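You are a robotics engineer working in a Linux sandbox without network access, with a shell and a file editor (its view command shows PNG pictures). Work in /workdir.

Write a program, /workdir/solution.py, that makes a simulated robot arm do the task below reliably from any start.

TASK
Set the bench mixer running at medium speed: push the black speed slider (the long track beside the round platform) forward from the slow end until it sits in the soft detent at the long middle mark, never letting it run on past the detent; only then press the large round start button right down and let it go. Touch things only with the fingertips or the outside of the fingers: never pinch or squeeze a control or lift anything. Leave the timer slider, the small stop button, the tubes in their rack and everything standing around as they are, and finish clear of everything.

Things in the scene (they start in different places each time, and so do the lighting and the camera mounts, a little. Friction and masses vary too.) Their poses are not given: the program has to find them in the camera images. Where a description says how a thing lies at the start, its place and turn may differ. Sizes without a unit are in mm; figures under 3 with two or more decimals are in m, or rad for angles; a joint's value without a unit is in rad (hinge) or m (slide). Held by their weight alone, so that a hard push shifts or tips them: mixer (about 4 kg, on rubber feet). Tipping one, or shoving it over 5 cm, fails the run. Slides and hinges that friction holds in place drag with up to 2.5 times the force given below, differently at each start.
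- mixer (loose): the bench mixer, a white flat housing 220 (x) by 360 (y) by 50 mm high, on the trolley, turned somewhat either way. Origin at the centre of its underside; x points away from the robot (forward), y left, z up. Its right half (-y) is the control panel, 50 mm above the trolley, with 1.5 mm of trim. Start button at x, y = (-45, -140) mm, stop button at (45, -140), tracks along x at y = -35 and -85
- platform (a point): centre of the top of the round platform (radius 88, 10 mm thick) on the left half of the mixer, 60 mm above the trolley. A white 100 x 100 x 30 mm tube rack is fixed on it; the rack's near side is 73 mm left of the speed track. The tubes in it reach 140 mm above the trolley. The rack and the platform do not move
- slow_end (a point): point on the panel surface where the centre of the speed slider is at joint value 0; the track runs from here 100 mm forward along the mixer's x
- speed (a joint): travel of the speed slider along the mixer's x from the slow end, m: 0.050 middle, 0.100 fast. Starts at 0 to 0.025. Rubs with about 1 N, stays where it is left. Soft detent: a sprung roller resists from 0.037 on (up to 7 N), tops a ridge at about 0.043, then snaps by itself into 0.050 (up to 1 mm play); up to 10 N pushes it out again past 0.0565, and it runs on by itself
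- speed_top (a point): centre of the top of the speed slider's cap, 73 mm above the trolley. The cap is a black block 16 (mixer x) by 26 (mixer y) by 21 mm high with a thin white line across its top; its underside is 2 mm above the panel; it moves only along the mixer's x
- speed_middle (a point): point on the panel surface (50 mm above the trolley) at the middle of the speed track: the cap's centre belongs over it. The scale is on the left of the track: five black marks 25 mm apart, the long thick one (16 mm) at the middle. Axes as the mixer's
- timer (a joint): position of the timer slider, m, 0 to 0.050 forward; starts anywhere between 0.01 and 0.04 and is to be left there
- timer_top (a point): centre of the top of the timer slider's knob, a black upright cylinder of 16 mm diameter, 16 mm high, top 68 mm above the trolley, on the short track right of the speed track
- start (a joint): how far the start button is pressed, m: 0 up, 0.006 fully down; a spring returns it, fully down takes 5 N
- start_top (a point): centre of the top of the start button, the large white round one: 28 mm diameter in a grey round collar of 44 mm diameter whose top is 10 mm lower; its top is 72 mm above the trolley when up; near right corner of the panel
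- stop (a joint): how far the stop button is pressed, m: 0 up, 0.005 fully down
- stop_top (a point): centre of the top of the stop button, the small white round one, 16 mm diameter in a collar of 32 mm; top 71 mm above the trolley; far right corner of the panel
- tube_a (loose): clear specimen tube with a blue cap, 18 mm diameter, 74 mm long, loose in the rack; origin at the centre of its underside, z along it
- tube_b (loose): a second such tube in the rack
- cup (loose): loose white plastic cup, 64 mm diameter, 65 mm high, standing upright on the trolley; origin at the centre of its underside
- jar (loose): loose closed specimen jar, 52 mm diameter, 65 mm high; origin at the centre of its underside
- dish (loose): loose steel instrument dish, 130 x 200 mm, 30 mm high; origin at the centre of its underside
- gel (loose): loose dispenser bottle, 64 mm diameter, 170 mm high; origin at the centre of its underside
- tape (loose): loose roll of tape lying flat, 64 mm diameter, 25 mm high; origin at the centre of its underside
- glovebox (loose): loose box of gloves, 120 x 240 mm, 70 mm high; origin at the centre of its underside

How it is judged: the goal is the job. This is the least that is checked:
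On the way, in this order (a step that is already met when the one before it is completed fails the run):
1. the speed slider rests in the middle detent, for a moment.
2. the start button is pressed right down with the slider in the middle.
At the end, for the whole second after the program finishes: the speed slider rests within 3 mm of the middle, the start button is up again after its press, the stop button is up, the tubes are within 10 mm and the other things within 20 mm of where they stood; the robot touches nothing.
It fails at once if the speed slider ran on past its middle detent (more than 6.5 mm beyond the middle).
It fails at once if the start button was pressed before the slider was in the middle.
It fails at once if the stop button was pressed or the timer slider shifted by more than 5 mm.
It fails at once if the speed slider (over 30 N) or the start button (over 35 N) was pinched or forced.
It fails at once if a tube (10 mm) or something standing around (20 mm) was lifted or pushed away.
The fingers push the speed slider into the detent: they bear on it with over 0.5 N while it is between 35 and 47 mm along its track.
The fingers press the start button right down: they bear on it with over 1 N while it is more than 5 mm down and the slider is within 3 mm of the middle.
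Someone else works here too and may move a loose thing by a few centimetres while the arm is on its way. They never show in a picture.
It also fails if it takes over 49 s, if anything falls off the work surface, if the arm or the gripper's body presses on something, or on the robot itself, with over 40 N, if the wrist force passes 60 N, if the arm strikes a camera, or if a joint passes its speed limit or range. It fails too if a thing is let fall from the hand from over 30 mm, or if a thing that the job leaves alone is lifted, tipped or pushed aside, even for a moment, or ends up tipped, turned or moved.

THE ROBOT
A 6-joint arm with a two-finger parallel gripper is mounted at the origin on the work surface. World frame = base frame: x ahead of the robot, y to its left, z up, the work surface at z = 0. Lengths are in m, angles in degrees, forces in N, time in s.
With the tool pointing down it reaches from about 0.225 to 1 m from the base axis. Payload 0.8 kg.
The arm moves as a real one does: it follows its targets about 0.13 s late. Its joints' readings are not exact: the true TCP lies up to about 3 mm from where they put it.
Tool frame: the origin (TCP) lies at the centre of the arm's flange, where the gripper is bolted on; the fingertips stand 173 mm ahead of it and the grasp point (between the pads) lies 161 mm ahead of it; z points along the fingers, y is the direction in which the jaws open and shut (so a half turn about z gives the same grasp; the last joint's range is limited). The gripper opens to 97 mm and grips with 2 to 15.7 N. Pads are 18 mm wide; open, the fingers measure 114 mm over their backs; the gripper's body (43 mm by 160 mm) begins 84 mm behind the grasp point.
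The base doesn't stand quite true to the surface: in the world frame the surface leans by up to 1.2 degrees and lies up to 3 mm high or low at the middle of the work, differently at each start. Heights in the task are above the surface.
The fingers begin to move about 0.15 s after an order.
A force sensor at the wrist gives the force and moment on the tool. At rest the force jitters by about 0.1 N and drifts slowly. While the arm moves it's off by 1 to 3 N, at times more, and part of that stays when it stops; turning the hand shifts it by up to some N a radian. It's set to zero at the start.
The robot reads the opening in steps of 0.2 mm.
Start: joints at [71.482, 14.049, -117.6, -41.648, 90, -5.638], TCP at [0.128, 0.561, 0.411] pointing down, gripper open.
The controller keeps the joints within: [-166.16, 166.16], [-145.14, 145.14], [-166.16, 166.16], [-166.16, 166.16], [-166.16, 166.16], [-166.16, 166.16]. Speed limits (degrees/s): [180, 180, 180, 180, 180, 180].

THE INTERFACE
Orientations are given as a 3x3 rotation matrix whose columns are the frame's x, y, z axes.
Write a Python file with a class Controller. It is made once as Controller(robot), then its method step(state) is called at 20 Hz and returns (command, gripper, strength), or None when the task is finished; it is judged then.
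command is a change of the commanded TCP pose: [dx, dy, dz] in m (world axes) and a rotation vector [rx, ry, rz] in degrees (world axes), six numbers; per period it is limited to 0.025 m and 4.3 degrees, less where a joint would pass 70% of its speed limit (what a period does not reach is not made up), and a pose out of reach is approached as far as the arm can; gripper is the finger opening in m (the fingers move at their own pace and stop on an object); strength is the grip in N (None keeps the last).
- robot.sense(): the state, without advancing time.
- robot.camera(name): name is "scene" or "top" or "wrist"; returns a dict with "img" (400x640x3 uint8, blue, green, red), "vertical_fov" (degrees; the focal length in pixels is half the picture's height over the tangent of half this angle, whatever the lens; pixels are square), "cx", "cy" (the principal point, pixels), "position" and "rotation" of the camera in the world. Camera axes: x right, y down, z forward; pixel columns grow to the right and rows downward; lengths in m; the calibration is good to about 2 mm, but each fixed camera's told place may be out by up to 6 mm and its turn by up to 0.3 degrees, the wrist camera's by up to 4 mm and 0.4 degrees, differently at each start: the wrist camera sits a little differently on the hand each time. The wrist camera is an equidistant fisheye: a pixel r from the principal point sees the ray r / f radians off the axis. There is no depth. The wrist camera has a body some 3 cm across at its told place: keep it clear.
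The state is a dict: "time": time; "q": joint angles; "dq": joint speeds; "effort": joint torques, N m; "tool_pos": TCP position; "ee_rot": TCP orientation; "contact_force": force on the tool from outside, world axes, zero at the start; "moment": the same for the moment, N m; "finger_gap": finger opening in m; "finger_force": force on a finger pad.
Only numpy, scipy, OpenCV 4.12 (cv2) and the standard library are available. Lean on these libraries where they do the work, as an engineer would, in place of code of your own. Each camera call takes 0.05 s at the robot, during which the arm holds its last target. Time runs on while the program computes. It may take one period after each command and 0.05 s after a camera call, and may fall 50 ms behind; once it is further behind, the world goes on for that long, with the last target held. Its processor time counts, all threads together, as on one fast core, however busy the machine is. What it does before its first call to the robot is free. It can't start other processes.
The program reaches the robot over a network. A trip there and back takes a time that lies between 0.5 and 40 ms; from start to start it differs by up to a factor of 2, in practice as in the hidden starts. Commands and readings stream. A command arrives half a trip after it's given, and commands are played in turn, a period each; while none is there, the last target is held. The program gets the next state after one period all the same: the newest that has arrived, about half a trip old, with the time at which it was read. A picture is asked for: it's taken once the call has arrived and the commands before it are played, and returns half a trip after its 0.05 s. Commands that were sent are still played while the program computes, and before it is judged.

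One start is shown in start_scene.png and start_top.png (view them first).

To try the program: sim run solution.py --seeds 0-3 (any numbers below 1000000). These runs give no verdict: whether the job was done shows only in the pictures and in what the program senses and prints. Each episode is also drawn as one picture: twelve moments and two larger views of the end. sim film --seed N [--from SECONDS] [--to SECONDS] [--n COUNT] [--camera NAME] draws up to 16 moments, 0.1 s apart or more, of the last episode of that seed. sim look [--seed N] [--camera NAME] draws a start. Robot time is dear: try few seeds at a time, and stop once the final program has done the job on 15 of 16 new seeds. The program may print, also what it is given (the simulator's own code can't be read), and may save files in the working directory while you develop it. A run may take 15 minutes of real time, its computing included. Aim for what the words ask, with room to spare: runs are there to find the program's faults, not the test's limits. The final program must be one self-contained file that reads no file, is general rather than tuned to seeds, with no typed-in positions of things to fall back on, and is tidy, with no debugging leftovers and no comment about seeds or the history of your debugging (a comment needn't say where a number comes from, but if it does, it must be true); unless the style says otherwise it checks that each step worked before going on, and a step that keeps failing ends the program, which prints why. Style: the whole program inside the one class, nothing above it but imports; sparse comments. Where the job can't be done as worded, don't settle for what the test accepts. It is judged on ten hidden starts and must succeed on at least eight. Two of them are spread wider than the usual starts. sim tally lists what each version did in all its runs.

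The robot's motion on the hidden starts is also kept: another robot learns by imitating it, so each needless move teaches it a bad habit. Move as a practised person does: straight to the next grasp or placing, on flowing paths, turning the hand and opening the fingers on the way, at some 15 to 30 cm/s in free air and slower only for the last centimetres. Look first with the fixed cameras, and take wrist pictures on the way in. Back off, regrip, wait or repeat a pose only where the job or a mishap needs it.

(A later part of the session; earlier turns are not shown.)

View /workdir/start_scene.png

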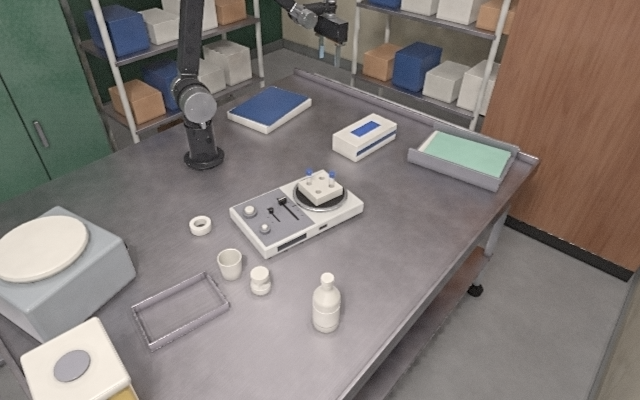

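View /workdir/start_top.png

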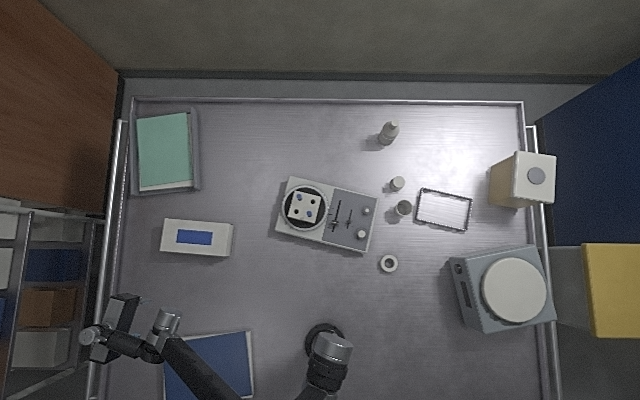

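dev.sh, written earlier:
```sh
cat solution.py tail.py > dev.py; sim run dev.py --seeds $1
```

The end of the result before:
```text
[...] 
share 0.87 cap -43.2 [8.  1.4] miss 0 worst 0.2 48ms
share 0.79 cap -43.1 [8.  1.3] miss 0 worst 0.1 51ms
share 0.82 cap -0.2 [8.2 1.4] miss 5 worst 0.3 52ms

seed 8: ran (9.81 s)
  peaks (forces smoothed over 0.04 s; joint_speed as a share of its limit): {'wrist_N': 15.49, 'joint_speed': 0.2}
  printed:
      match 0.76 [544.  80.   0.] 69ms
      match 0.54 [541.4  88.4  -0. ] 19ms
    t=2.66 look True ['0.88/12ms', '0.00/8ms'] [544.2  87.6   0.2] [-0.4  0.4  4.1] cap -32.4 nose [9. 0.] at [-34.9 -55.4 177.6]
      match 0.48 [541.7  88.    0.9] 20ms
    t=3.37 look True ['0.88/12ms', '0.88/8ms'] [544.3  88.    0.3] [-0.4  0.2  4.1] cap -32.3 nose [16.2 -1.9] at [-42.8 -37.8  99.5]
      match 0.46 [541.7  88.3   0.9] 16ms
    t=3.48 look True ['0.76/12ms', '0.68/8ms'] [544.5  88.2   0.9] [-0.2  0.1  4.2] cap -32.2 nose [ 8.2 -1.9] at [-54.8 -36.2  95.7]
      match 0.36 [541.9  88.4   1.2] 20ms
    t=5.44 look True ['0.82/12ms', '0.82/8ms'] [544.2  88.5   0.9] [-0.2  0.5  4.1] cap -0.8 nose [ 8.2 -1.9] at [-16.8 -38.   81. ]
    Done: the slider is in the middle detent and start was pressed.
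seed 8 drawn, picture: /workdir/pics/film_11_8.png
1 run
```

```bash
cd /workdir; cat solution.py tail.py > fault.py; cat >> fault.py <<'E'
B2=Controller
class Controller(B2):
    bias=True; first=True
    def find_nose(s,v):
        super().find_nose(v)
        if s.bias: s.nose=s.nose+[9,0,0]
    def settle(s):
        yield from super().settle(); s.bias=False
    def press(s):
        if s.first:
            s.first=False; print('fake failed press'); return False
        return (yield from super().press())
E
sim run fault.py --seeds 9 | grep -v match
```

```bash
cd /workdir; cat solution.py; awk 'length>100' solution.py
```

```text
seed 9: ran (5.56 s)
  peaks (forces smoothed over 0.04 s; joint_speed as a share of its limit): {'wrist_N': 0.93, 'joint_speed': 0.21}
  printed:
    t=2.81 look True ['0.88/12ms', '0.02/8ms'] [559.8 -19.9  -0.2] [-0.6  0.4  8.5] cap -26.1 nose [9. 0.] at [-58.    1.4 178.2]
    t=3.42 look True ['0.85/8ms', '0.85/12ms'] [559.1 -19.6   0.5] [-0.5  0.3  8.5] cap -26.1 nose [18.5  1.5] at [-37.1 -35.   98.6]
    t=3.53 look True ['0.82/12ms', '0.82/4ms'] [559.2 -19.5   0.8] [-0.4  0.1  8.5] cap -26.1 nose [18.5  1.4] at [-39.1 -35.4  94.4]
    t=3.53 look True ['0.82/8ms', '0.82/8ms'] [559.  -19.5   1. ] [-0.3  0.3  8.5] cap -26.1 nose [18.5  1.4] at [-39.2 -35.5  94.1]
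    t=3.53 look True ['0.80/12ms', '0.80/8ms'] [559.1 -19.4   1.4] [-0.2  0.3  8.5] cap -26.1 nose [18.5  1.3] at [-39.2 -35.2  93.8]
    Giving up: cannot line up behind the slider
seed 9 drawn, picture: /workdir/pics/film_12_9.png
1 run
```

```text
import cv2
import numpy as np
from scipy.ndimage import gaussian_filter1d, map_coordinates
from scipy.optimize import least_squares
from scipy.spatial.transform import Rotation


class Controller:
    """Pushes the mixer's speed slider into its middle detent, then presses start.

    Lengths are in mm. The shut fingers point down; goals are places, in the mixer's
    frame, for the "nose": the middle of the fingertips' front edge.
    """

    DT = 0.05
    TRIES = 3
    FINGER_LENGTH = 173.0
    FINGER_HALF_WIDTH = 9.0
    PAD_INSET = 2.5
    CRUISE, ACCEL = 270.0, 700.0

    PANEL_Z = 50.8
    TRACK_Y = -35.0
    CAP_TOP, CAP_HALF = 73.0, 8.0
    BUTTON = (-45.0, -140.0, 72.0)
    BUTTON_TRAVEL = 6.0
    HOVER_Z, CLEAR_Z, PUSH_Z = 175.0, 92.0, 60.0

    class Failure(Exception):
        pass

    def __init__(self, robot):
        cv2.setNumThreads(1)
        self.robot = robot
        self.whole_templates = self.make_templates(4.0, 180, 220, 0, 3)
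        self.panel_templates = self.make_templates(3.0, 120, 105, -86, 2)
        self.edge_points, self.edge_normals = self.make_edges()
        self.state = self.target = self.target_rot = self.mount = None
        self.origin = self.axes = self.cap_x = None
        self.deadline = 44.0
        self.nose = np.array([self.FINGER_HALF_WIDTH, 0.0, self.FINGER_LENGTH])
        self.velocity = np.zeros(3)
        self.turn_rate = 0.0
        self.job = self.run()

    def step(self, state):
        self.state = state
        command = next(self.job, None)
        return None if command is None else (command, 0.0, 5.0)

    # The job

    def run(self):
        self.target = 1000 * np.array(self.state["tool_pos"])
        self.target_rot = np.array(self.state["ee_rot"])
        try:
            self.read_mount()
            self.find_mixer()
            yield from self.approach()
            yield from self.set_speed()
            yield from self.press_start()
            print("Done: the slider is in the middle detent and start was pressed.")
        except self.Failure as why:
            print("Giving up:", why)
            if self.origin is not None:
                x, y, z = self.to_mixer(self.target)
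                yield from self.move([x, y, max(z, 130.0)], 150)

    def approach(self):
        hover = [-50.0, self.TRACK_Y, self.HOVER_Z]
        yield from self.move(hover, self.CRUISE, blend=45, end_speed=200)
        for attempt in range(self.TRIES):
            if self.look():
                return
            yield from self.move(np.add(hover, [0, 0, 30 * attempt]), 150)
            yield from self.settle()
        raise self.Failure("the wrist camera does not find the control panel")

    def set_speed(self):
        # The finger stops just short of the middle, and the detent draws the cap in.
        aim = -2.0
        for _ in range(self.TRIES + 1):
            yield from self.line_up()
            start = self.cap_x - self.CAP_HALF - 10
            landed = yield from self.move([start, self.TRACK_Y, self.PUSH_Z - 2], 110, blend=4,
                                          end_speed=45, max_force=10)
            if landed:
                pushed = yield from self.move([aim - self.CAP_HALF, self.TRACK_Y, self.PUSH_Z], 45,
                                              accel=120, max_force=16)
                if pushed:
                    yield from self.settle()
                    aim = min(aim + 2, 2.0)
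            x, y, _ = self.to_mixer(self.target)
            yield from self.move([x - 10, y - 4, self.CLEAR_Z], 150, blend=12, end_speed=120)
            yield from self.look_again()
            if abs(self.cap_x) < 2.5:
                return
            if self.cap_x > 0:
                raise self.Failure("the slider is beyond the middle detent")
        raise self.Failure("the slider does not go into the middle detent")

    def line_up(self):
        """Comes to just above and behind the cap, following it if the mixer has been moved."""
        for _ in range(self.TRIES + 1):
            goal = [self.cap_x - self.CAP_HALF - 13, self.TRACK_Y, self.CLEAR_Z]
            yield from self.move(goal, 200, blend=10, end_speed=100)
            yield from self.look_again(find_nose=True)
            x, y, _ = self.to_mixer(self.target)
            if 6 < self.cap_x - self.CAP_HALF - x < 28 and abs(y - self.TRACK_Y) < 10:
                return
        raise self.Failure("cannot line up behind the slider")

    def press_start(self):
        x, y, top = self.BUTTON
        x += self.FINGER_HALF_WIDTH
        yield from self.move([x, y, self.CLEAR_Z + 2], 220, blend=14, end_speed=70)
        for _ in range(self.TRIES):
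            yield from self.move([x, y, top + 6], 70, blend=1, end_speed=20)
            pressed = yield from self.press()
            yield from self.move([x, y, 130.0 if pressed else self.CLEAR_Z], 150)
            yield from self.settle()
            if pressed:
                return
            yield from self.look_again()
        raise self.Failure("the start button does not go right down")

    def press(self):
        """Goes down by feel; True if the button gave way and then met its stop."""
        zero, touched_at = self.force()[2], None
        while self.to_mixer(self.target)[2] > self.BUTTON[2] - self.BUTTON_TRAVEL - 10:
            load = self.force()[2] - zero
            height = 1000 * self.state["tool_pos"][2]
            if touched_at is None and (load > 1.2 or self.state["finger_force"] > 0.4):
                touched_at = height
            if load > 9:
                self.velocity[:] = 0
                return touched_at - height > self.BUTTON_TRAVEL / 2
            yield self.advance(np.array([0, 0, -20.0 if touched_at is None else -9.0]))
        return False

    # Motion

    def force(self):
        return np.array(self.state["contact_force"])

    def yaw(self):
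        return np.degrees(np.arctan2(self.axes[1, 0], self.axes[0, 0]))

    def hand_rot(self):
        return Rotation.from_euler("xz", [180, self.yaw()], degrees=True).as_matrix()

    def to_mixer(self, tcp):
        return (tcp + self.hand_rot() @ self.nose - self.origin) @ self.axes

    def to_tcp(self, place):
        return self.origin + self.axes @ np.asarray(place, float) - self.hand_rot() @ self.nose

    def advance(self, velocity):
        """One period's command: steers towards the velocity and squares the hand to the mixer."""
        if self.state["time"] > self.deadline:
            self.deadline = np.inf
            raise self.Failure("out of time")
        change = velocity - self.velocity
        self.velocity += change * min(1.0, 1.5 * self.ACCEL * self.DT / (np.linalg.norm(change) + 1e-9))
        shift = self.velocity * self.DT
        self.target += shift
        turn = Rotation.from_matrix(self.hand_rot() @ self.target_rot.T).as_rotvec(degrees=True)
        angle = np.linalg.norm(turn) + 1e-9
        self.turn_rate = min(self.turn_rate + 8, 60, 5 * angle)
        turn *= self.turn_rate * self.DT / angle
        self.target_rot = Rotation.from_rotvec(turn, degrees=True).as_matrix() @ self.target_rot
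        return np.r_[shift / 1000, turn]

    def move(self, goal, speed, blend=0.2, end_speed=0.0, accel=ACCEL, max_force=np.inf):
        """Heads for the goal until within blend of it; returns False if force stopped the hand."""
        zero = self.force()
        while True:
            way = self.to_tcp(goal) - self.target
            distance = np.linalg.norm(way)
            if distance <= blend:
                return True
            if np.linalg.norm(self.force() - zero) > max_force:
                self.velocity[:] = 0
                return False
            braking = np.sqrt(end_speed ** 2 + accel * (distance - blend))
            pace = min(speed, braking, distance / self.DT)
            yield self.advance(way / distance * pace)

    def settle(self):
        self.velocity[:] = 0
        for _ in range(6):
            if np.linalg.norm(1000 * np.array(self.state["tool_pos"]) - self.target) < 1.5:
                return
            yield self.advance(np.zeros(3))

    # The mixer's looks

    @staticmethod
    def paint(x, y):
        grey = np.full(x.shape, 0.5, np.float32)
        for area, shade in (
            ((abs(x) < 110) & (abs(y) < 180), 0.8),
            ((abs(x) < 103) & (abs(y + 86) < 84), 0.42),
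            (np.hypot(x, y - 88) < 88, 0.55),
            (np.hypot(x, y - 88) < 78, 0.1),
            ((abs(x) < 50) & (abs(y - 88) < 50), 0.8),
            ((abs(x) < 62) & (abs(y + 35) < 3.5), 0.1),
            ((abs(x) < 37) & (abs(y + 85) < 2.5), 0.1),
            (np.hypot(x + 45, y + 140) < 14, 0.8),
            (np.hypot(x - 45, y + 140) < 8, 0.8),
        ):
            grey[area] = shade
        return grey

    @staticmethod
    def band_pass(grey):
        return cv2.GaussianBlur(grey, (0, 0), 1) - cv2.GaussianBlur(grey, (0, 0), 4)

    def make_templates(self, cell, half_x, half_y, centre_y, yaw_step):
        """Plan views, at a range of yaws, of the part of the mixer around (0, centre_y)."""
        u, v = np.mgrid[-half_x:half_x:cell / 3, -half_y:half_y:cell / 3] + cell / 6
        views = {}
        for yaw in range(-60, 61, yaw_step):
            c, s = np.cos(np.radians(yaw)), np.sin(np.radians(yaw))
            fine = self.paint(c * u + s * v, c * v - s * u + centre_y)
            views[yaw] = self.band_pass(cv2.resize(fine, None, fx=1 / 3, fy=1 / 3,
                                                   interpolation=cv2.INTER_AREA))
        return cell, np.array([0.0, centre_y, self.PANEL_Z]), views

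    def make_edges(self):
        """Points on the panel's printed edges, with normals that point from dark to light."""
        points, normals = [], []
        for half_x, centre_y, half_y in ((103, -86, 84), (62, -35, 3.7), (37, -85, 2.5)):
            for side in (-1, 1):
                for x in np.arange(4 - half_x, half_x - 3, 7):
                    points.append([x, centre_y + side * half_y, self.PANEL_Z])
                    normals.append([0, side, 0])
                for y in np.linspace(-0.8, 0.8, 20) * (half_y - 2) if half_y > 10 else (-1, 0, 1):
                    points.append([side * half_x, centre_y + y, self.PANEL_Z])
                    normals.append([side, 0, 0])
        for x in (-50, -25, 25, 50):
            for side in (-1, 1):
                for y in (-10, -13):
                    points.append([x + side * 0.8, y, self.PANEL_Z])
                    normals.append([side, 0, 0])
        return np.array(points, float), np.array(normals, float)

    # Vision

    def picture(self, name):
        view = dict(self.robot.camera(name))
        view["grey"] = cv2.cvtColor(view["img"], cv2.COLOR_BGR2GRAY).astype(np.float32)
        view["f"] = view["img"].shape[0] / 2 / np.tan(np.radians(view["vertical_fov"]) / 2)
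        view["position"] = 1000 * np.array(view["position"])
        view["rotation"] = np.array(view["rotation"])
        view["fisheye"] = name == "wrist"
        if name == "wrist":
            # The gripper's body and the shut fingers hide these parts.
            view["grey"][330:] = np.nan
            view["grey"][228:, 318:400] = np.nan
        return view

    @staticmethod
    def project(view, points):
        ray = (points - view["position"]) @ view["rotation"]
        radius = np.hypot(ray[..., 0], ray[..., 1]) + 1e-9
        scale = np.arctan2(radius, ray[..., 2]) / radius if view["fisheye"] else 1 / ray[..., 2]
        return ray[..., :2] * (view["f"] * scale)[..., None] + [view["cx"], view["cy"]]

    def sample(self, view, points, image=None):
        """The picture's values at world points; NaN outside it."""
        pixels = self.project(view, points)
        return map_coordinates(view["grey"] if image is None else image,
                               [pixels[..., 1], pixels[..., 0]], order=1, cval=np.nan)

    def match(self, view, templates, centre, reach, yaw=0.0, yaw_reach=90):
        """Searches a plan view of the panel's plane; returns score, origin and axes."""
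        cell, anchor, views = templates
        size = np.array(views[0].shape)
        corner = centre[:2] - reach - cell * (size - 1) / 2
        rows, cols = np.indices(size + int(2 * reach / cell))
        plan = self.sample(view, np.dstack([corner[0] + cell * rows, corner[1] + cell * cols,
                                            np.full(rows.shape, centre[2])]))
        unseen = np.isnan(plan)
        if unseen.all():
            return 0.0, None, None
        plan[unseen] = np.nanmedian(plan)
        plan = self.band_pass(np.sqrt(plan))
        plan[cv2.dilate(unseen.astype(np.uint8), np.ones((5, 5))) > 0] = 0
        found = []
        for angle, template in views.items():
            if abs(angle - yaw) <= yaw_reach:
                scores = cv2.matchTemplate(plan, template, cv2.TM_CCOEFF_NORMED)
                _, score, _, (col, row) = cv2.minMaxLoc(scores)
                found.append((score, angle, row, col))
        score, yaw, row, col = max(found)
        axes = Rotation.from_euler("z", yaw, degrees=True).as_matrix()
        return score, centre + [cell * row - reach, cell * col - reach, 0] - axes @ anchor, axes

    def find_mixer(self):
        workspace_centre = np.array([580.0, 20.0, self.PANEL_Z])
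        for name in ("top", "scene") * self.TRIES:
            score, origin, axes = self.match(self.picture(name), self.whole_templates,
                                             workspace_centre, 380)
            if score > 0.4:
                self.origin, self.axes = origin, axes
                return
        raise self.Failure("the fixed cameras do not find the mixer")

    def fit_edges(self, view, origin, axes):
        """Refines the mixer's pose; scores it by the share of x or y edges that fit, the lesser."""
        points, normals = self.edge_points, self.edge_normals
        for reach in (6.0, 2.5, 1.5):
            offsets = np.linspace(-reach - 1, reach + 1, 41)
            spacing = offsets[1] - offsets[0]
            lines = points[:, None] + offsets[:, None] * normals[:, None]
            profiles = self.sample(view, origin + lines @ axes.T)
            seen = np.isfinite(profiles).all(axis=1)
            rise = gaussian_filter1d(np.log(np.nan_to_num(profiles) + 10), 0.4 / spacing, order=1,
                                     mode="nearest") / spacing
            best = rise.argmax(axis=1)
            good = seen & (rise.max(axis=1) > 0.06) & (abs(offsets[best]) <= reach)
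            if good.sum() < 40:
                return 0.0, origin, axes
            hits = self.project(view, origin + lines[good, best[good]] @ axes.T)
            here = origin + points[good] @ axes.T
            along = np.cross(normals[good], [0, 0, 1]) @ axes.T
            tangent = self.project(view, here + along) - self.project(view, here)
            across = tangent[:, ::-1] * [1, -1] / np.linalg.norm(tangent, axis=1)[:, None]

            def pose(p):
                return origin + p[:3], Rotation.from_rotvec(p[3:] / 100).as_matrix() @ axes

            def misfit(p):
                new_origin, new_axes = pose(p)
                pixels = self.project(view, new_origin + points[good] @ new_axes.T)
                return np.r_[((pixels - hits) * across).sum(axis=1), 30 * new_axes[:2, 2]]

            fit = least_squares(misfit, np.zeros(6), loss="soft_l1", f_scale=0.4, max_nfev=12,
                                ftol=1e-3)
            origin, axes = pose(fit.x)
        good[good] = abs(fit.fun[:-2]) < 1
        share = min(np.sum(good & way) / max(np.sum(seen & way), 15) for way in normals.T[:2] != 0)
        return share, origin, axes

    def find_cap(self, view, origin, axes):
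        """The mixer x of the white line on the slider's cap, or None."""
        x, y = np.mgrid[-62:62:0.25, -9:10:2]
        top = np.dstack([x, y + self.TRACK_Y, np.full(x.shape, self.CAP_TOP)])
        grey = view["img"].mean(axis=2)
        line, *beside = (np.log(self.sample(view, origin + (top + [dx, 0, 0]) @ axes.T, grey) + 10)
                         for dx in (0, -5, -3.2, 3.2, 5))
        contrast = np.median(line - np.max(beside, axis=0), axis=1)
        contrast = gaussian_filter1d(np.nan_to_num(contrast), 2)
        best = contrast.argmax()
        if contrast[best] < 0.2:
            return None
        near = slice(max(best - 8, 0), best + 9)
        return np.average(x[near, 0], weights=np.maximum(contrast[near] - contrast[best] / 2, 0))

    def find_nose(self, view):
        """Finds where the blue pads end, which takes out the wrist camera's mounting error."""
        x, y = np.mgrid[-8:22:0.25, -11:11:0.25]
        tip_plane = np.dstack([x, y, np.full(x.shape, self.FINGER_LENGTH)])
        image = view["img"].astype(np.float32) + 10
        blue = self.sample({**view, **self.mount}, tip_plane, np.log(image[..., 0] / image[..., 2]))
        blue -= np.median(blue)
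        level = np.percentile(blue, 93)
        count, labels, stats, _ = cv2.connectedComponentsWithStats(
            (blue > level / 2).astype(np.uint8))
        if level < 0.08 or count < 2:
            return
        pads = labels == 1 + stats[1:, cv2.CC_STAT_AREA].argmax()
        widths = pads.sum(axis=1)
        end = np.flatnonzero(widths > np.median(widths[widths > 0]) / 2)[-1]
        nose = np.array([x[end, 0] + self.PAD_INSET, y[pads & (x > x[end, 0] - 3)].mean(), self.FINGER_LENGTH])
        if np.hypot(nose[0] - self.FINGER_HALF_WIDTH, nose[1]) < 7:
            self.nose = nose

    def read_mount(self):
        """The wrist camera's told pose in the tool frame; the arm must be at rest."""
        view = self.picture("wrist")
        self.mount = {"position": (view["position"] - self.target) @ self.target_rot,
                      "rotation": self.target_rot.T @ view["rotation"]}

    def look(self, find_nose=False):
        """Updates the mixer's pose and the cap's place from a wrist picture."""
        view = self.picture("wrist")
        centre = self.origin + self.axes @ self.panel_templates[1]
        _, *found = self.match(view, self.panel_templates, centre, 90, self.yaw(), 20)
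        fits = [self.fit_edges(view, origin, axes)
                for origin, axes in (found, (self.origin, self.axes)) if origin is not None]
        share, origin, axes = max(fits, key=lambda fit: fit[0])
        cap_x = self.find_cap(view, origin, axes) if share >= 0.5 else None
        if cap_x is None:
            return False
        self.origin, self.axes, self.cap_x = origin, axes, cap_x
        if find_nose:
            self.find_nose(view)
        return True

    def look_again(self, find_nose=False):
        for _ in range(self.TRIES):
            if self.look(find_nose):
                return
            self.velocity[:] = 0
            yield from self.move(self.to_mixer(self.target) + [-8, 0, 20], 120)
            yield from self.settle()
        raise self.Failure("the wrist camera has lost the slider")
        self.velocity += change * min(1.0, 1.5 * self.ACCEL * self.DT / (np.linalg.norm(change) + 1e-9))
        nose = np.array([x[end, 0] + self.PAD_INSET, y[pads & (x > x[end, 0] - 3)].mean(), self.FINGER_LENGTH])
```

```bash
cd /workdir; python3 - <<'E'
s=open('solution.py').read()
def rep(a,b):
    global s
    assert a in s,a
    s=s.replace(a,b)
rep('''        for _ in range(self.TRIES + 1):
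            goal = [self.cap_x - self.CAP_HALF - 13, self.TRACK_Y, self.CLEAR_Z]
            yield from self.move(goal, 200, blend=10, end_speed=100)
''','''        for blend, end_speed in [(10, 100)] + [(3, 40)] * self.TRIES:
            goal = [self.cap_x - self.CAP_HALF - 15, self.TRACK_Y, self.CLEAR_Z]
            yield from self.move(goal, 200, blend, end_speed)
''')
rep("if 6 < self.cap_x - self.CAP_HALF - x < 28 and abs(y - self.TRACK_Y) < 10:","if 5 < self.cap_x - self.CAP_HALF - x < 32 and abs(y - self.TRACK_Y) < 12:")
rep("hover = [-50.0,","hover = [-58.0,")
rep('''        self.velocity += change * min(1.0, 1.5 * self.ACCEL * self.DT / (np.linalg.norm(change) + 1e-9))
''','''        limit = 1.5 * self.ACCEL * self.DT
        self.velocity += change * limit / max(np.linalg.norm(change), limit)
''')
rep('''        nose = np.array([x[end, 0] + self.PAD_INSET, y[pads & (x > x[end, 0] - 3)].mean(), self.FINGER_LENGTH])
''','''        tip = pads & (x > x[end, 0] - 3)
        nose = np.array([x[end, 0] + self.PAD_INSET, y[tip].mean(), self.FINGER_LENGTH])
''')
rep('''        for _ in range(self.TRIES):
            yield from self.move([x, y, top + 6], 70, blend=1, end_speed=20)
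            pressed = yield from self.press()
''','''        for _ in range(self.TRIES):
            arrived = yield from self.move([x, y, top + 6], 70, blend=1, end_speed=20, max_force=10)
            pressed = arrived and (yield from self.press())
''')
rep('''"""The picture's values at world points; NaN outside it."""''','''"""The picture's values at points in space; NaN outside it."""''')
rep("# The mixer's looks","# The mixer's appearance")
open('solution.py','w').write(s)
E
cat solution.py tail.py > fault.py; cat >> fault.py <<'E'
B2=Controller
class Controller(B2):
    bias=True; first=True
    def find_nose(s,v):
        super().find_nose(v)
        if s.bias: s.nose=s.nose+[9,0,0]
    def settle(s):
        yield from super().settle(); s.bias=False
    def press(s):
        if s.first:
            s.first=False; print('fake failed press'); return False
        return (yield from super().press())
E
sim run fault.py --seeds 9 | grep -v match
```

```text
seed 9: ran (11.92 s)
  peaks (forces smoothed over 0.04 s; joint_speed as a share of its limit): {'wrist_N': 13.52, 'joint_speed': 0.21}
  printed:
    t=2.81 look True ['0.92/12ms', '0.04/12ms'] [559.8 -19.8   0.3] [-0.6  0.3  8.5] cap -26.0 nose [9. 0.] at [-64.5  -0.5 177.6]
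    t=3.42 look True ['0.84/12ms', '0.84/8ms'] [559.1 -19.6   0.6] [-0.4  0.3  8.5] cap -26.1 nose [18.5  1.5] at [-39.5 -35.2  98.5]
    t=5.13 look True ['0.83/12ms', '0.80/8ms'] [558.7 -19.3   1. ] [-0.2  0.5  8.5] cap -12.2 nose [18.5  1.5] at [-16.6 -37.7  80.7]
    t=5.34 look True ['0.86/8ms', '0.86/8ms'] [559.  -19.6   0.3] [-0.5  0.3  8.5] cap -12.4 nose [9.8 1.3] at [-39.2 -35.8  90.7]
    t=6.85 look True ['0.82/12ms', '0.82/8ms'] [558.8 -19.3   0.9] [-0.3  0.6  8.5] cap -0.0 nose [9.8 1.3] at [-14.9 -37.7  80.6]
    fake failed press
    t=8.31 look True ['0.88/12ms', '0.88/8ms'] [559.3 -19.5   0.6] [-0.5  0.2  8.4] cap 0.1 nose [9.8 1.3] at [ -35.7 -140.    92.2]
    Done: the slider is in the middle detent and start was pressed.
seed 9 drawn, picture: /workdir/pics/film_13_9.png
1 run
```

```bash
cd /workdir; python3 - <<'E'
s=open('solution.py').read()
def rep(a,b):
    global s
    assert a in s,a
    s=s.replace(a,b)
rep('''            yield from self.press_start()
            print("Done: the slider is in the middle detent and start was pressed.")
''','''            travel = yield from self.press_start()
            print(f"Done: slider {self.cap_x:+.1f} mm from the middle, "
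                  f"start pressed {travel:.1f} mm to its stop.")
''')
rep('''            pressed = arrived and (yield from self.press())
''','''            travel = (yield from self.press()) if arrived else 0.0
            pressed = travel > self.BUTTON_TRAVEL / 2
''')
rep('''            if pressed:
                return
''','''            if pressed:
                return travel
''')
rep('''"""Goes down by feel; True if the button gave way and then met its stop."""''','''"""Goes down by feel; returns the way from first touch to the hard stop, 0 without one."""''')
rep("return touched_at - height > self.BUTTON_TRAVEL / 2","return touched_at - height")
rep('''-9.0]))
        return False''','''-9.0]))
        return 0.0''')
open('solution.py','w').write(s)
E
sim run solution.py --seeds 200-207 | grep -v -e printed -e drawn
```

```text
seed 200: ran (8.75 s)
  peaks (forces smoothed over 0.04 s; joint_speed as a share of its limit): {'wrist_N': 17.84, 'joint_speed': 0.21}
    Done: slider -0.9 mm from the middle, start pressed 5.5 mm to its stop.
seed 201: ran (9.79 s)
  peaks (forces smoothed over 0.04 s; joint_speed as a share of its limit): {'wrist_N': 13.19, 'joint_speed': 0.21}
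    Done: slider -0.8 mm from the middle, start pressed 6.1 mm to its stop.
seed 202: ran (9.66 s)
  peaks (forces smoothed over 0.04 s; joint_speed as a share of its limit): {'wrist_N': 13.11, 'joint_speed': 0.2}
    Done: slider -0.6 mm from the middle, start pressed 6.2 mm to its stop.
seed 203: ran (9.1 s)
  peaks (forces smoothed over 0.04 s; joint_speed as a share of its limit): {'wrist_N': 12.82, 'joint_speed': 0.19}
    Done: slider -1.1 mm from the middle, start pressed 5.5 mm to its stop.
seed 204: ran (9.32 s)
  peaks (forces smoothed over 0.04 s; joint_speed as a share of its limit): {'wrist_N': 16.0, 'joint_speed': 0.19}
    Done: slider -0.6 mm from the middle, start pressed 5.6 mm to its stop.
seed 205: ran (9.31 s)
  peaks (forces smoothed over 0.04 s; joint_speed as a share of its limit): {'wrist_N': 13.2, 'joint_speed': 0.22}
    Done: slider -0.4 mm from the middle, start pressed 5.2 mm to its stop.
seed 206: ran (9.77 s)
  peaks (forces smoothed over 0.04 s; joint_speed as a share of its limit): {'wrist_N': 13.98, 'joint_speed': 0.19}
    Done: slider -0.9 mm from the middle, start pressed 6.1 mm to its stop.
seed 207: ran (9.06 s)
  peaks (forces smoothed over 0.04 s; joint_speed as a share of its limit): {'wrist_N': 13.74, 'joint_speed': 0.19}
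    Done: slider -0.7 mm from the middle, start pressed 5.9 mm to its stop.
8 run
```

```bash
cd /workdir; sim run solution.py --seeds 208-215 | grep -v -e printed -e drawn; python3 -c "
import cv2,glob,numpy as np
o=[cv2.imread(glob.glob(f'pics/film_*_{s}.png')[-1])[675:,:600] for s in range(200,216)]
o=[cv2.resize(i[60:360,20:480],None,fx=.85,fy=.85,interpolation=3) for i in o]
cv2.imwrite('m.png',np.vstack([np.hstack(o[i:i+4]) for i in range(0,16,4)]))"; sim film --seed 200 --from 2.6 --to 7.6 --n 16 --camera wrist
```

View /workdir/m.png

```text
seed 208: ran (9.09 s)
  peaks (forces smoothed over 0.04 s; joint_speed as a share of its limit): {'wrist_N': 17.3, 'joint_speed': 0.19}
    Done: slider -0.5 mm from the middle, start pressed 6.2 mm to its stop.
seed 209: ran (9.4 s)
  peaks (forces smoothed over 0.04 s; joint_speed as a share of its limit): {'wrist_N': 17.09, 'joint_speed': 0.18}
    Done: slider -0.3 mm from the middle, start pressed 5.4 mm to its stop.
seed 210: ran (9.4 s)
  peaks (forces smoothed over 0.04 s; joint_speed as a share of its limit): {'wrist_N': 12.08, 'joint_speed': 0.19}
    Done: slider -0.3 mm from the middle, start pressed 5.8 mm to its stop.
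seed 211: ran (9.55 s)
  peaks (forces smoothed over 0.04 s; joint_speed as a share of its limit): {'wrist_N': 13.8, 'joint_speed': 0.19}
    Done: slider -0.8 mm from the middle, start pressed 6.1 mm to its stop.
seed 212: ran (9.6 s)
  peaks (forces smoothed over 0.04 s; joint_speed as a share of its limit): {'wrist_N': 14.85, 'joint_speed': 0.21}
    Done: slider -0.6 mm from the middle, start pressed 5.5 mm to its stop.
seed 213: ran (9.42 s)
  peaks (forces smoothed over 0.04 s; joint_speed as a share of its limit): {'wrist_N': 14.51, 'joint_speed': 0.17}
    Done: slider -0.6 mm from the middle, start pressed 5.8 mm to its stop.
seed 214: ran (9.91 s)
  peaks (forces smoothed over 0.04 s; joint_speed as a share of its limit): {'wrist_N': 15.48, 'joint_speed': 0.23}
    Done: slider -0.9 mm from the middle, start pressed 5.5 mm to its stop.
seed 215: ran (9.52 s)
  peaks (forces smoothed over 0.04 s; joint_speed as a share of its limit): {'wrist_N': 12.75, 'joint_speed': 0.19}
    Done: slider -0.7 mm from the middle, start pressed 5.6 mm to its stop.
8 run
picture: /workdir/pics/part_0_200.png
```

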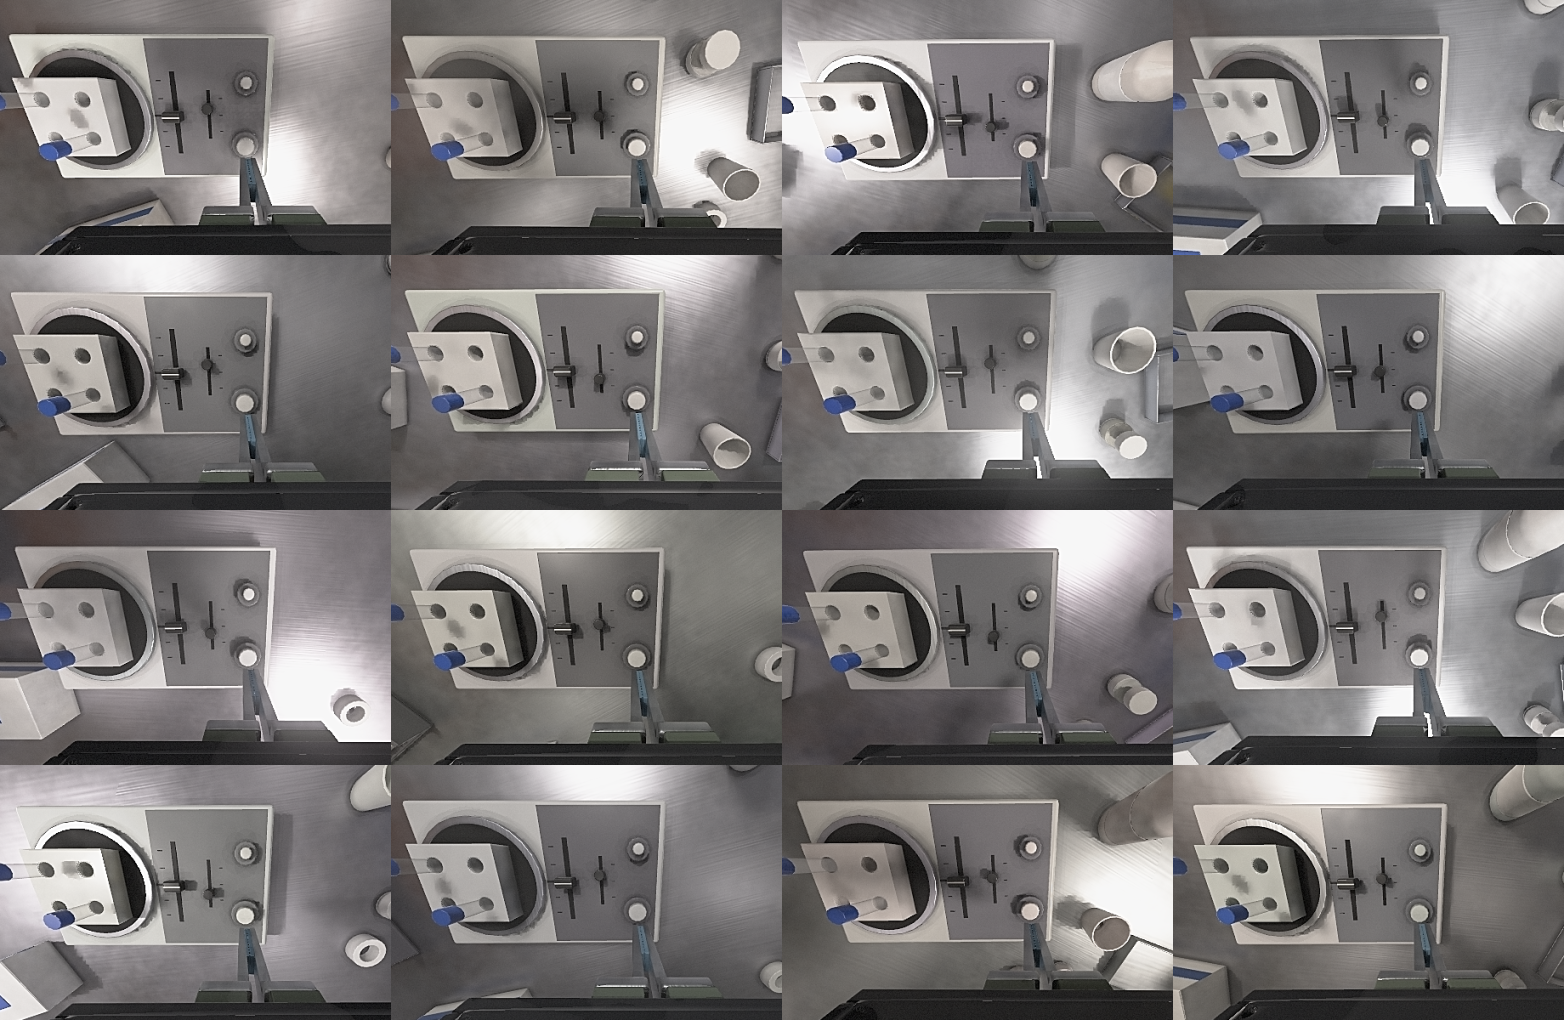

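View /workdir/pics/part_0_200.png

```bash
cd /workdir; sim tally; grep -n -i -E "seed|debug|dbg|pickle|open\(" solution.py; awk 'length>100' solution.py; mkdir -p dev; mv p0.py p1.py geo.py geo2.py u.py lg.py stress.py tail.py dev.py dev.sh fault.py looks.txt m.png m2.png d dev/; ls
```

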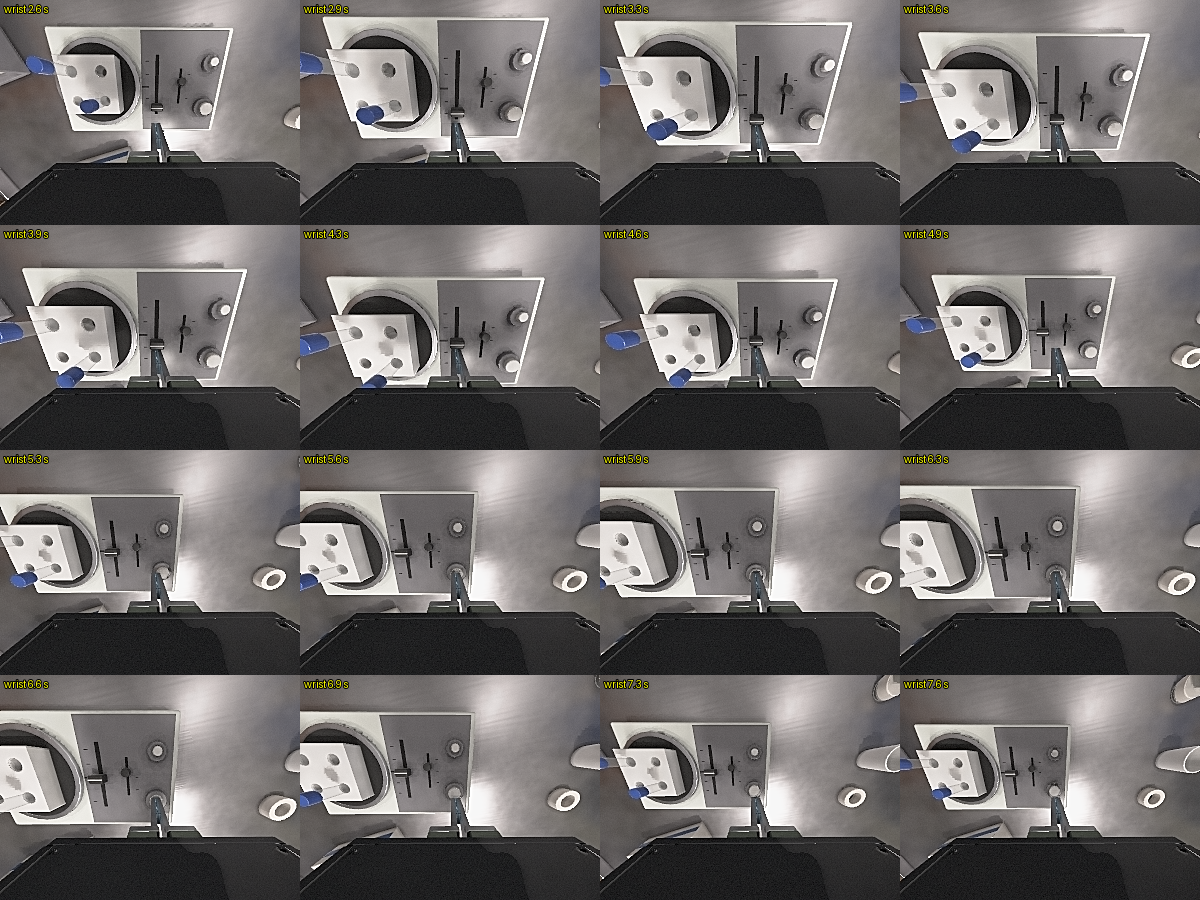

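```text
version 1, p0.py: 2 runs, on seeds 0-1; peak wrist force 0 N, highest fall 0 mm, largest shift of a thing to be left alone 0 mm
version 2, p1.py: 1 runs, on seeds 0; peak wrist force 5 N, highest fall 0 mm, largest shift of a thing to be left alone 1 mm
version 3, dev.py: 1 runs, on seeds 1; peak wrist force 12 N, highest fall 0 mm, largest shift of a thing to be left alone 1 mm
version 4, dev.py: 6 runs, on seeds 2-7; peak wrist force 15 N, highest fall 0 mm, largest shift of a thing to be left alone 2 mm
version 5, fault.py: 1 runs, on seeds 8; peak wrist force 16 N, highest fall 0 mm, largest shift of a thing to be left alone 1 mm
version 6, fault.py: 1 runs, on seeds 9; peak wrist force 1 N, highest fall 0 mm, largest shift of a thing to be left alone 1 mm
version 7, fault.py: 1 runs, on seeds 9; peak wrist force 14 N, highest fall 0 mm, largest shift of a thing to be left alone 1 mm
version 8, solution.py as it stands: 16 runs, on seeds 200-215; peak wrist force 18 N, highest fall 0 mm, largest shift of a thing to be left alone 2 mm
dev
pics
solution.py
start_scene.png
start_top.png
```

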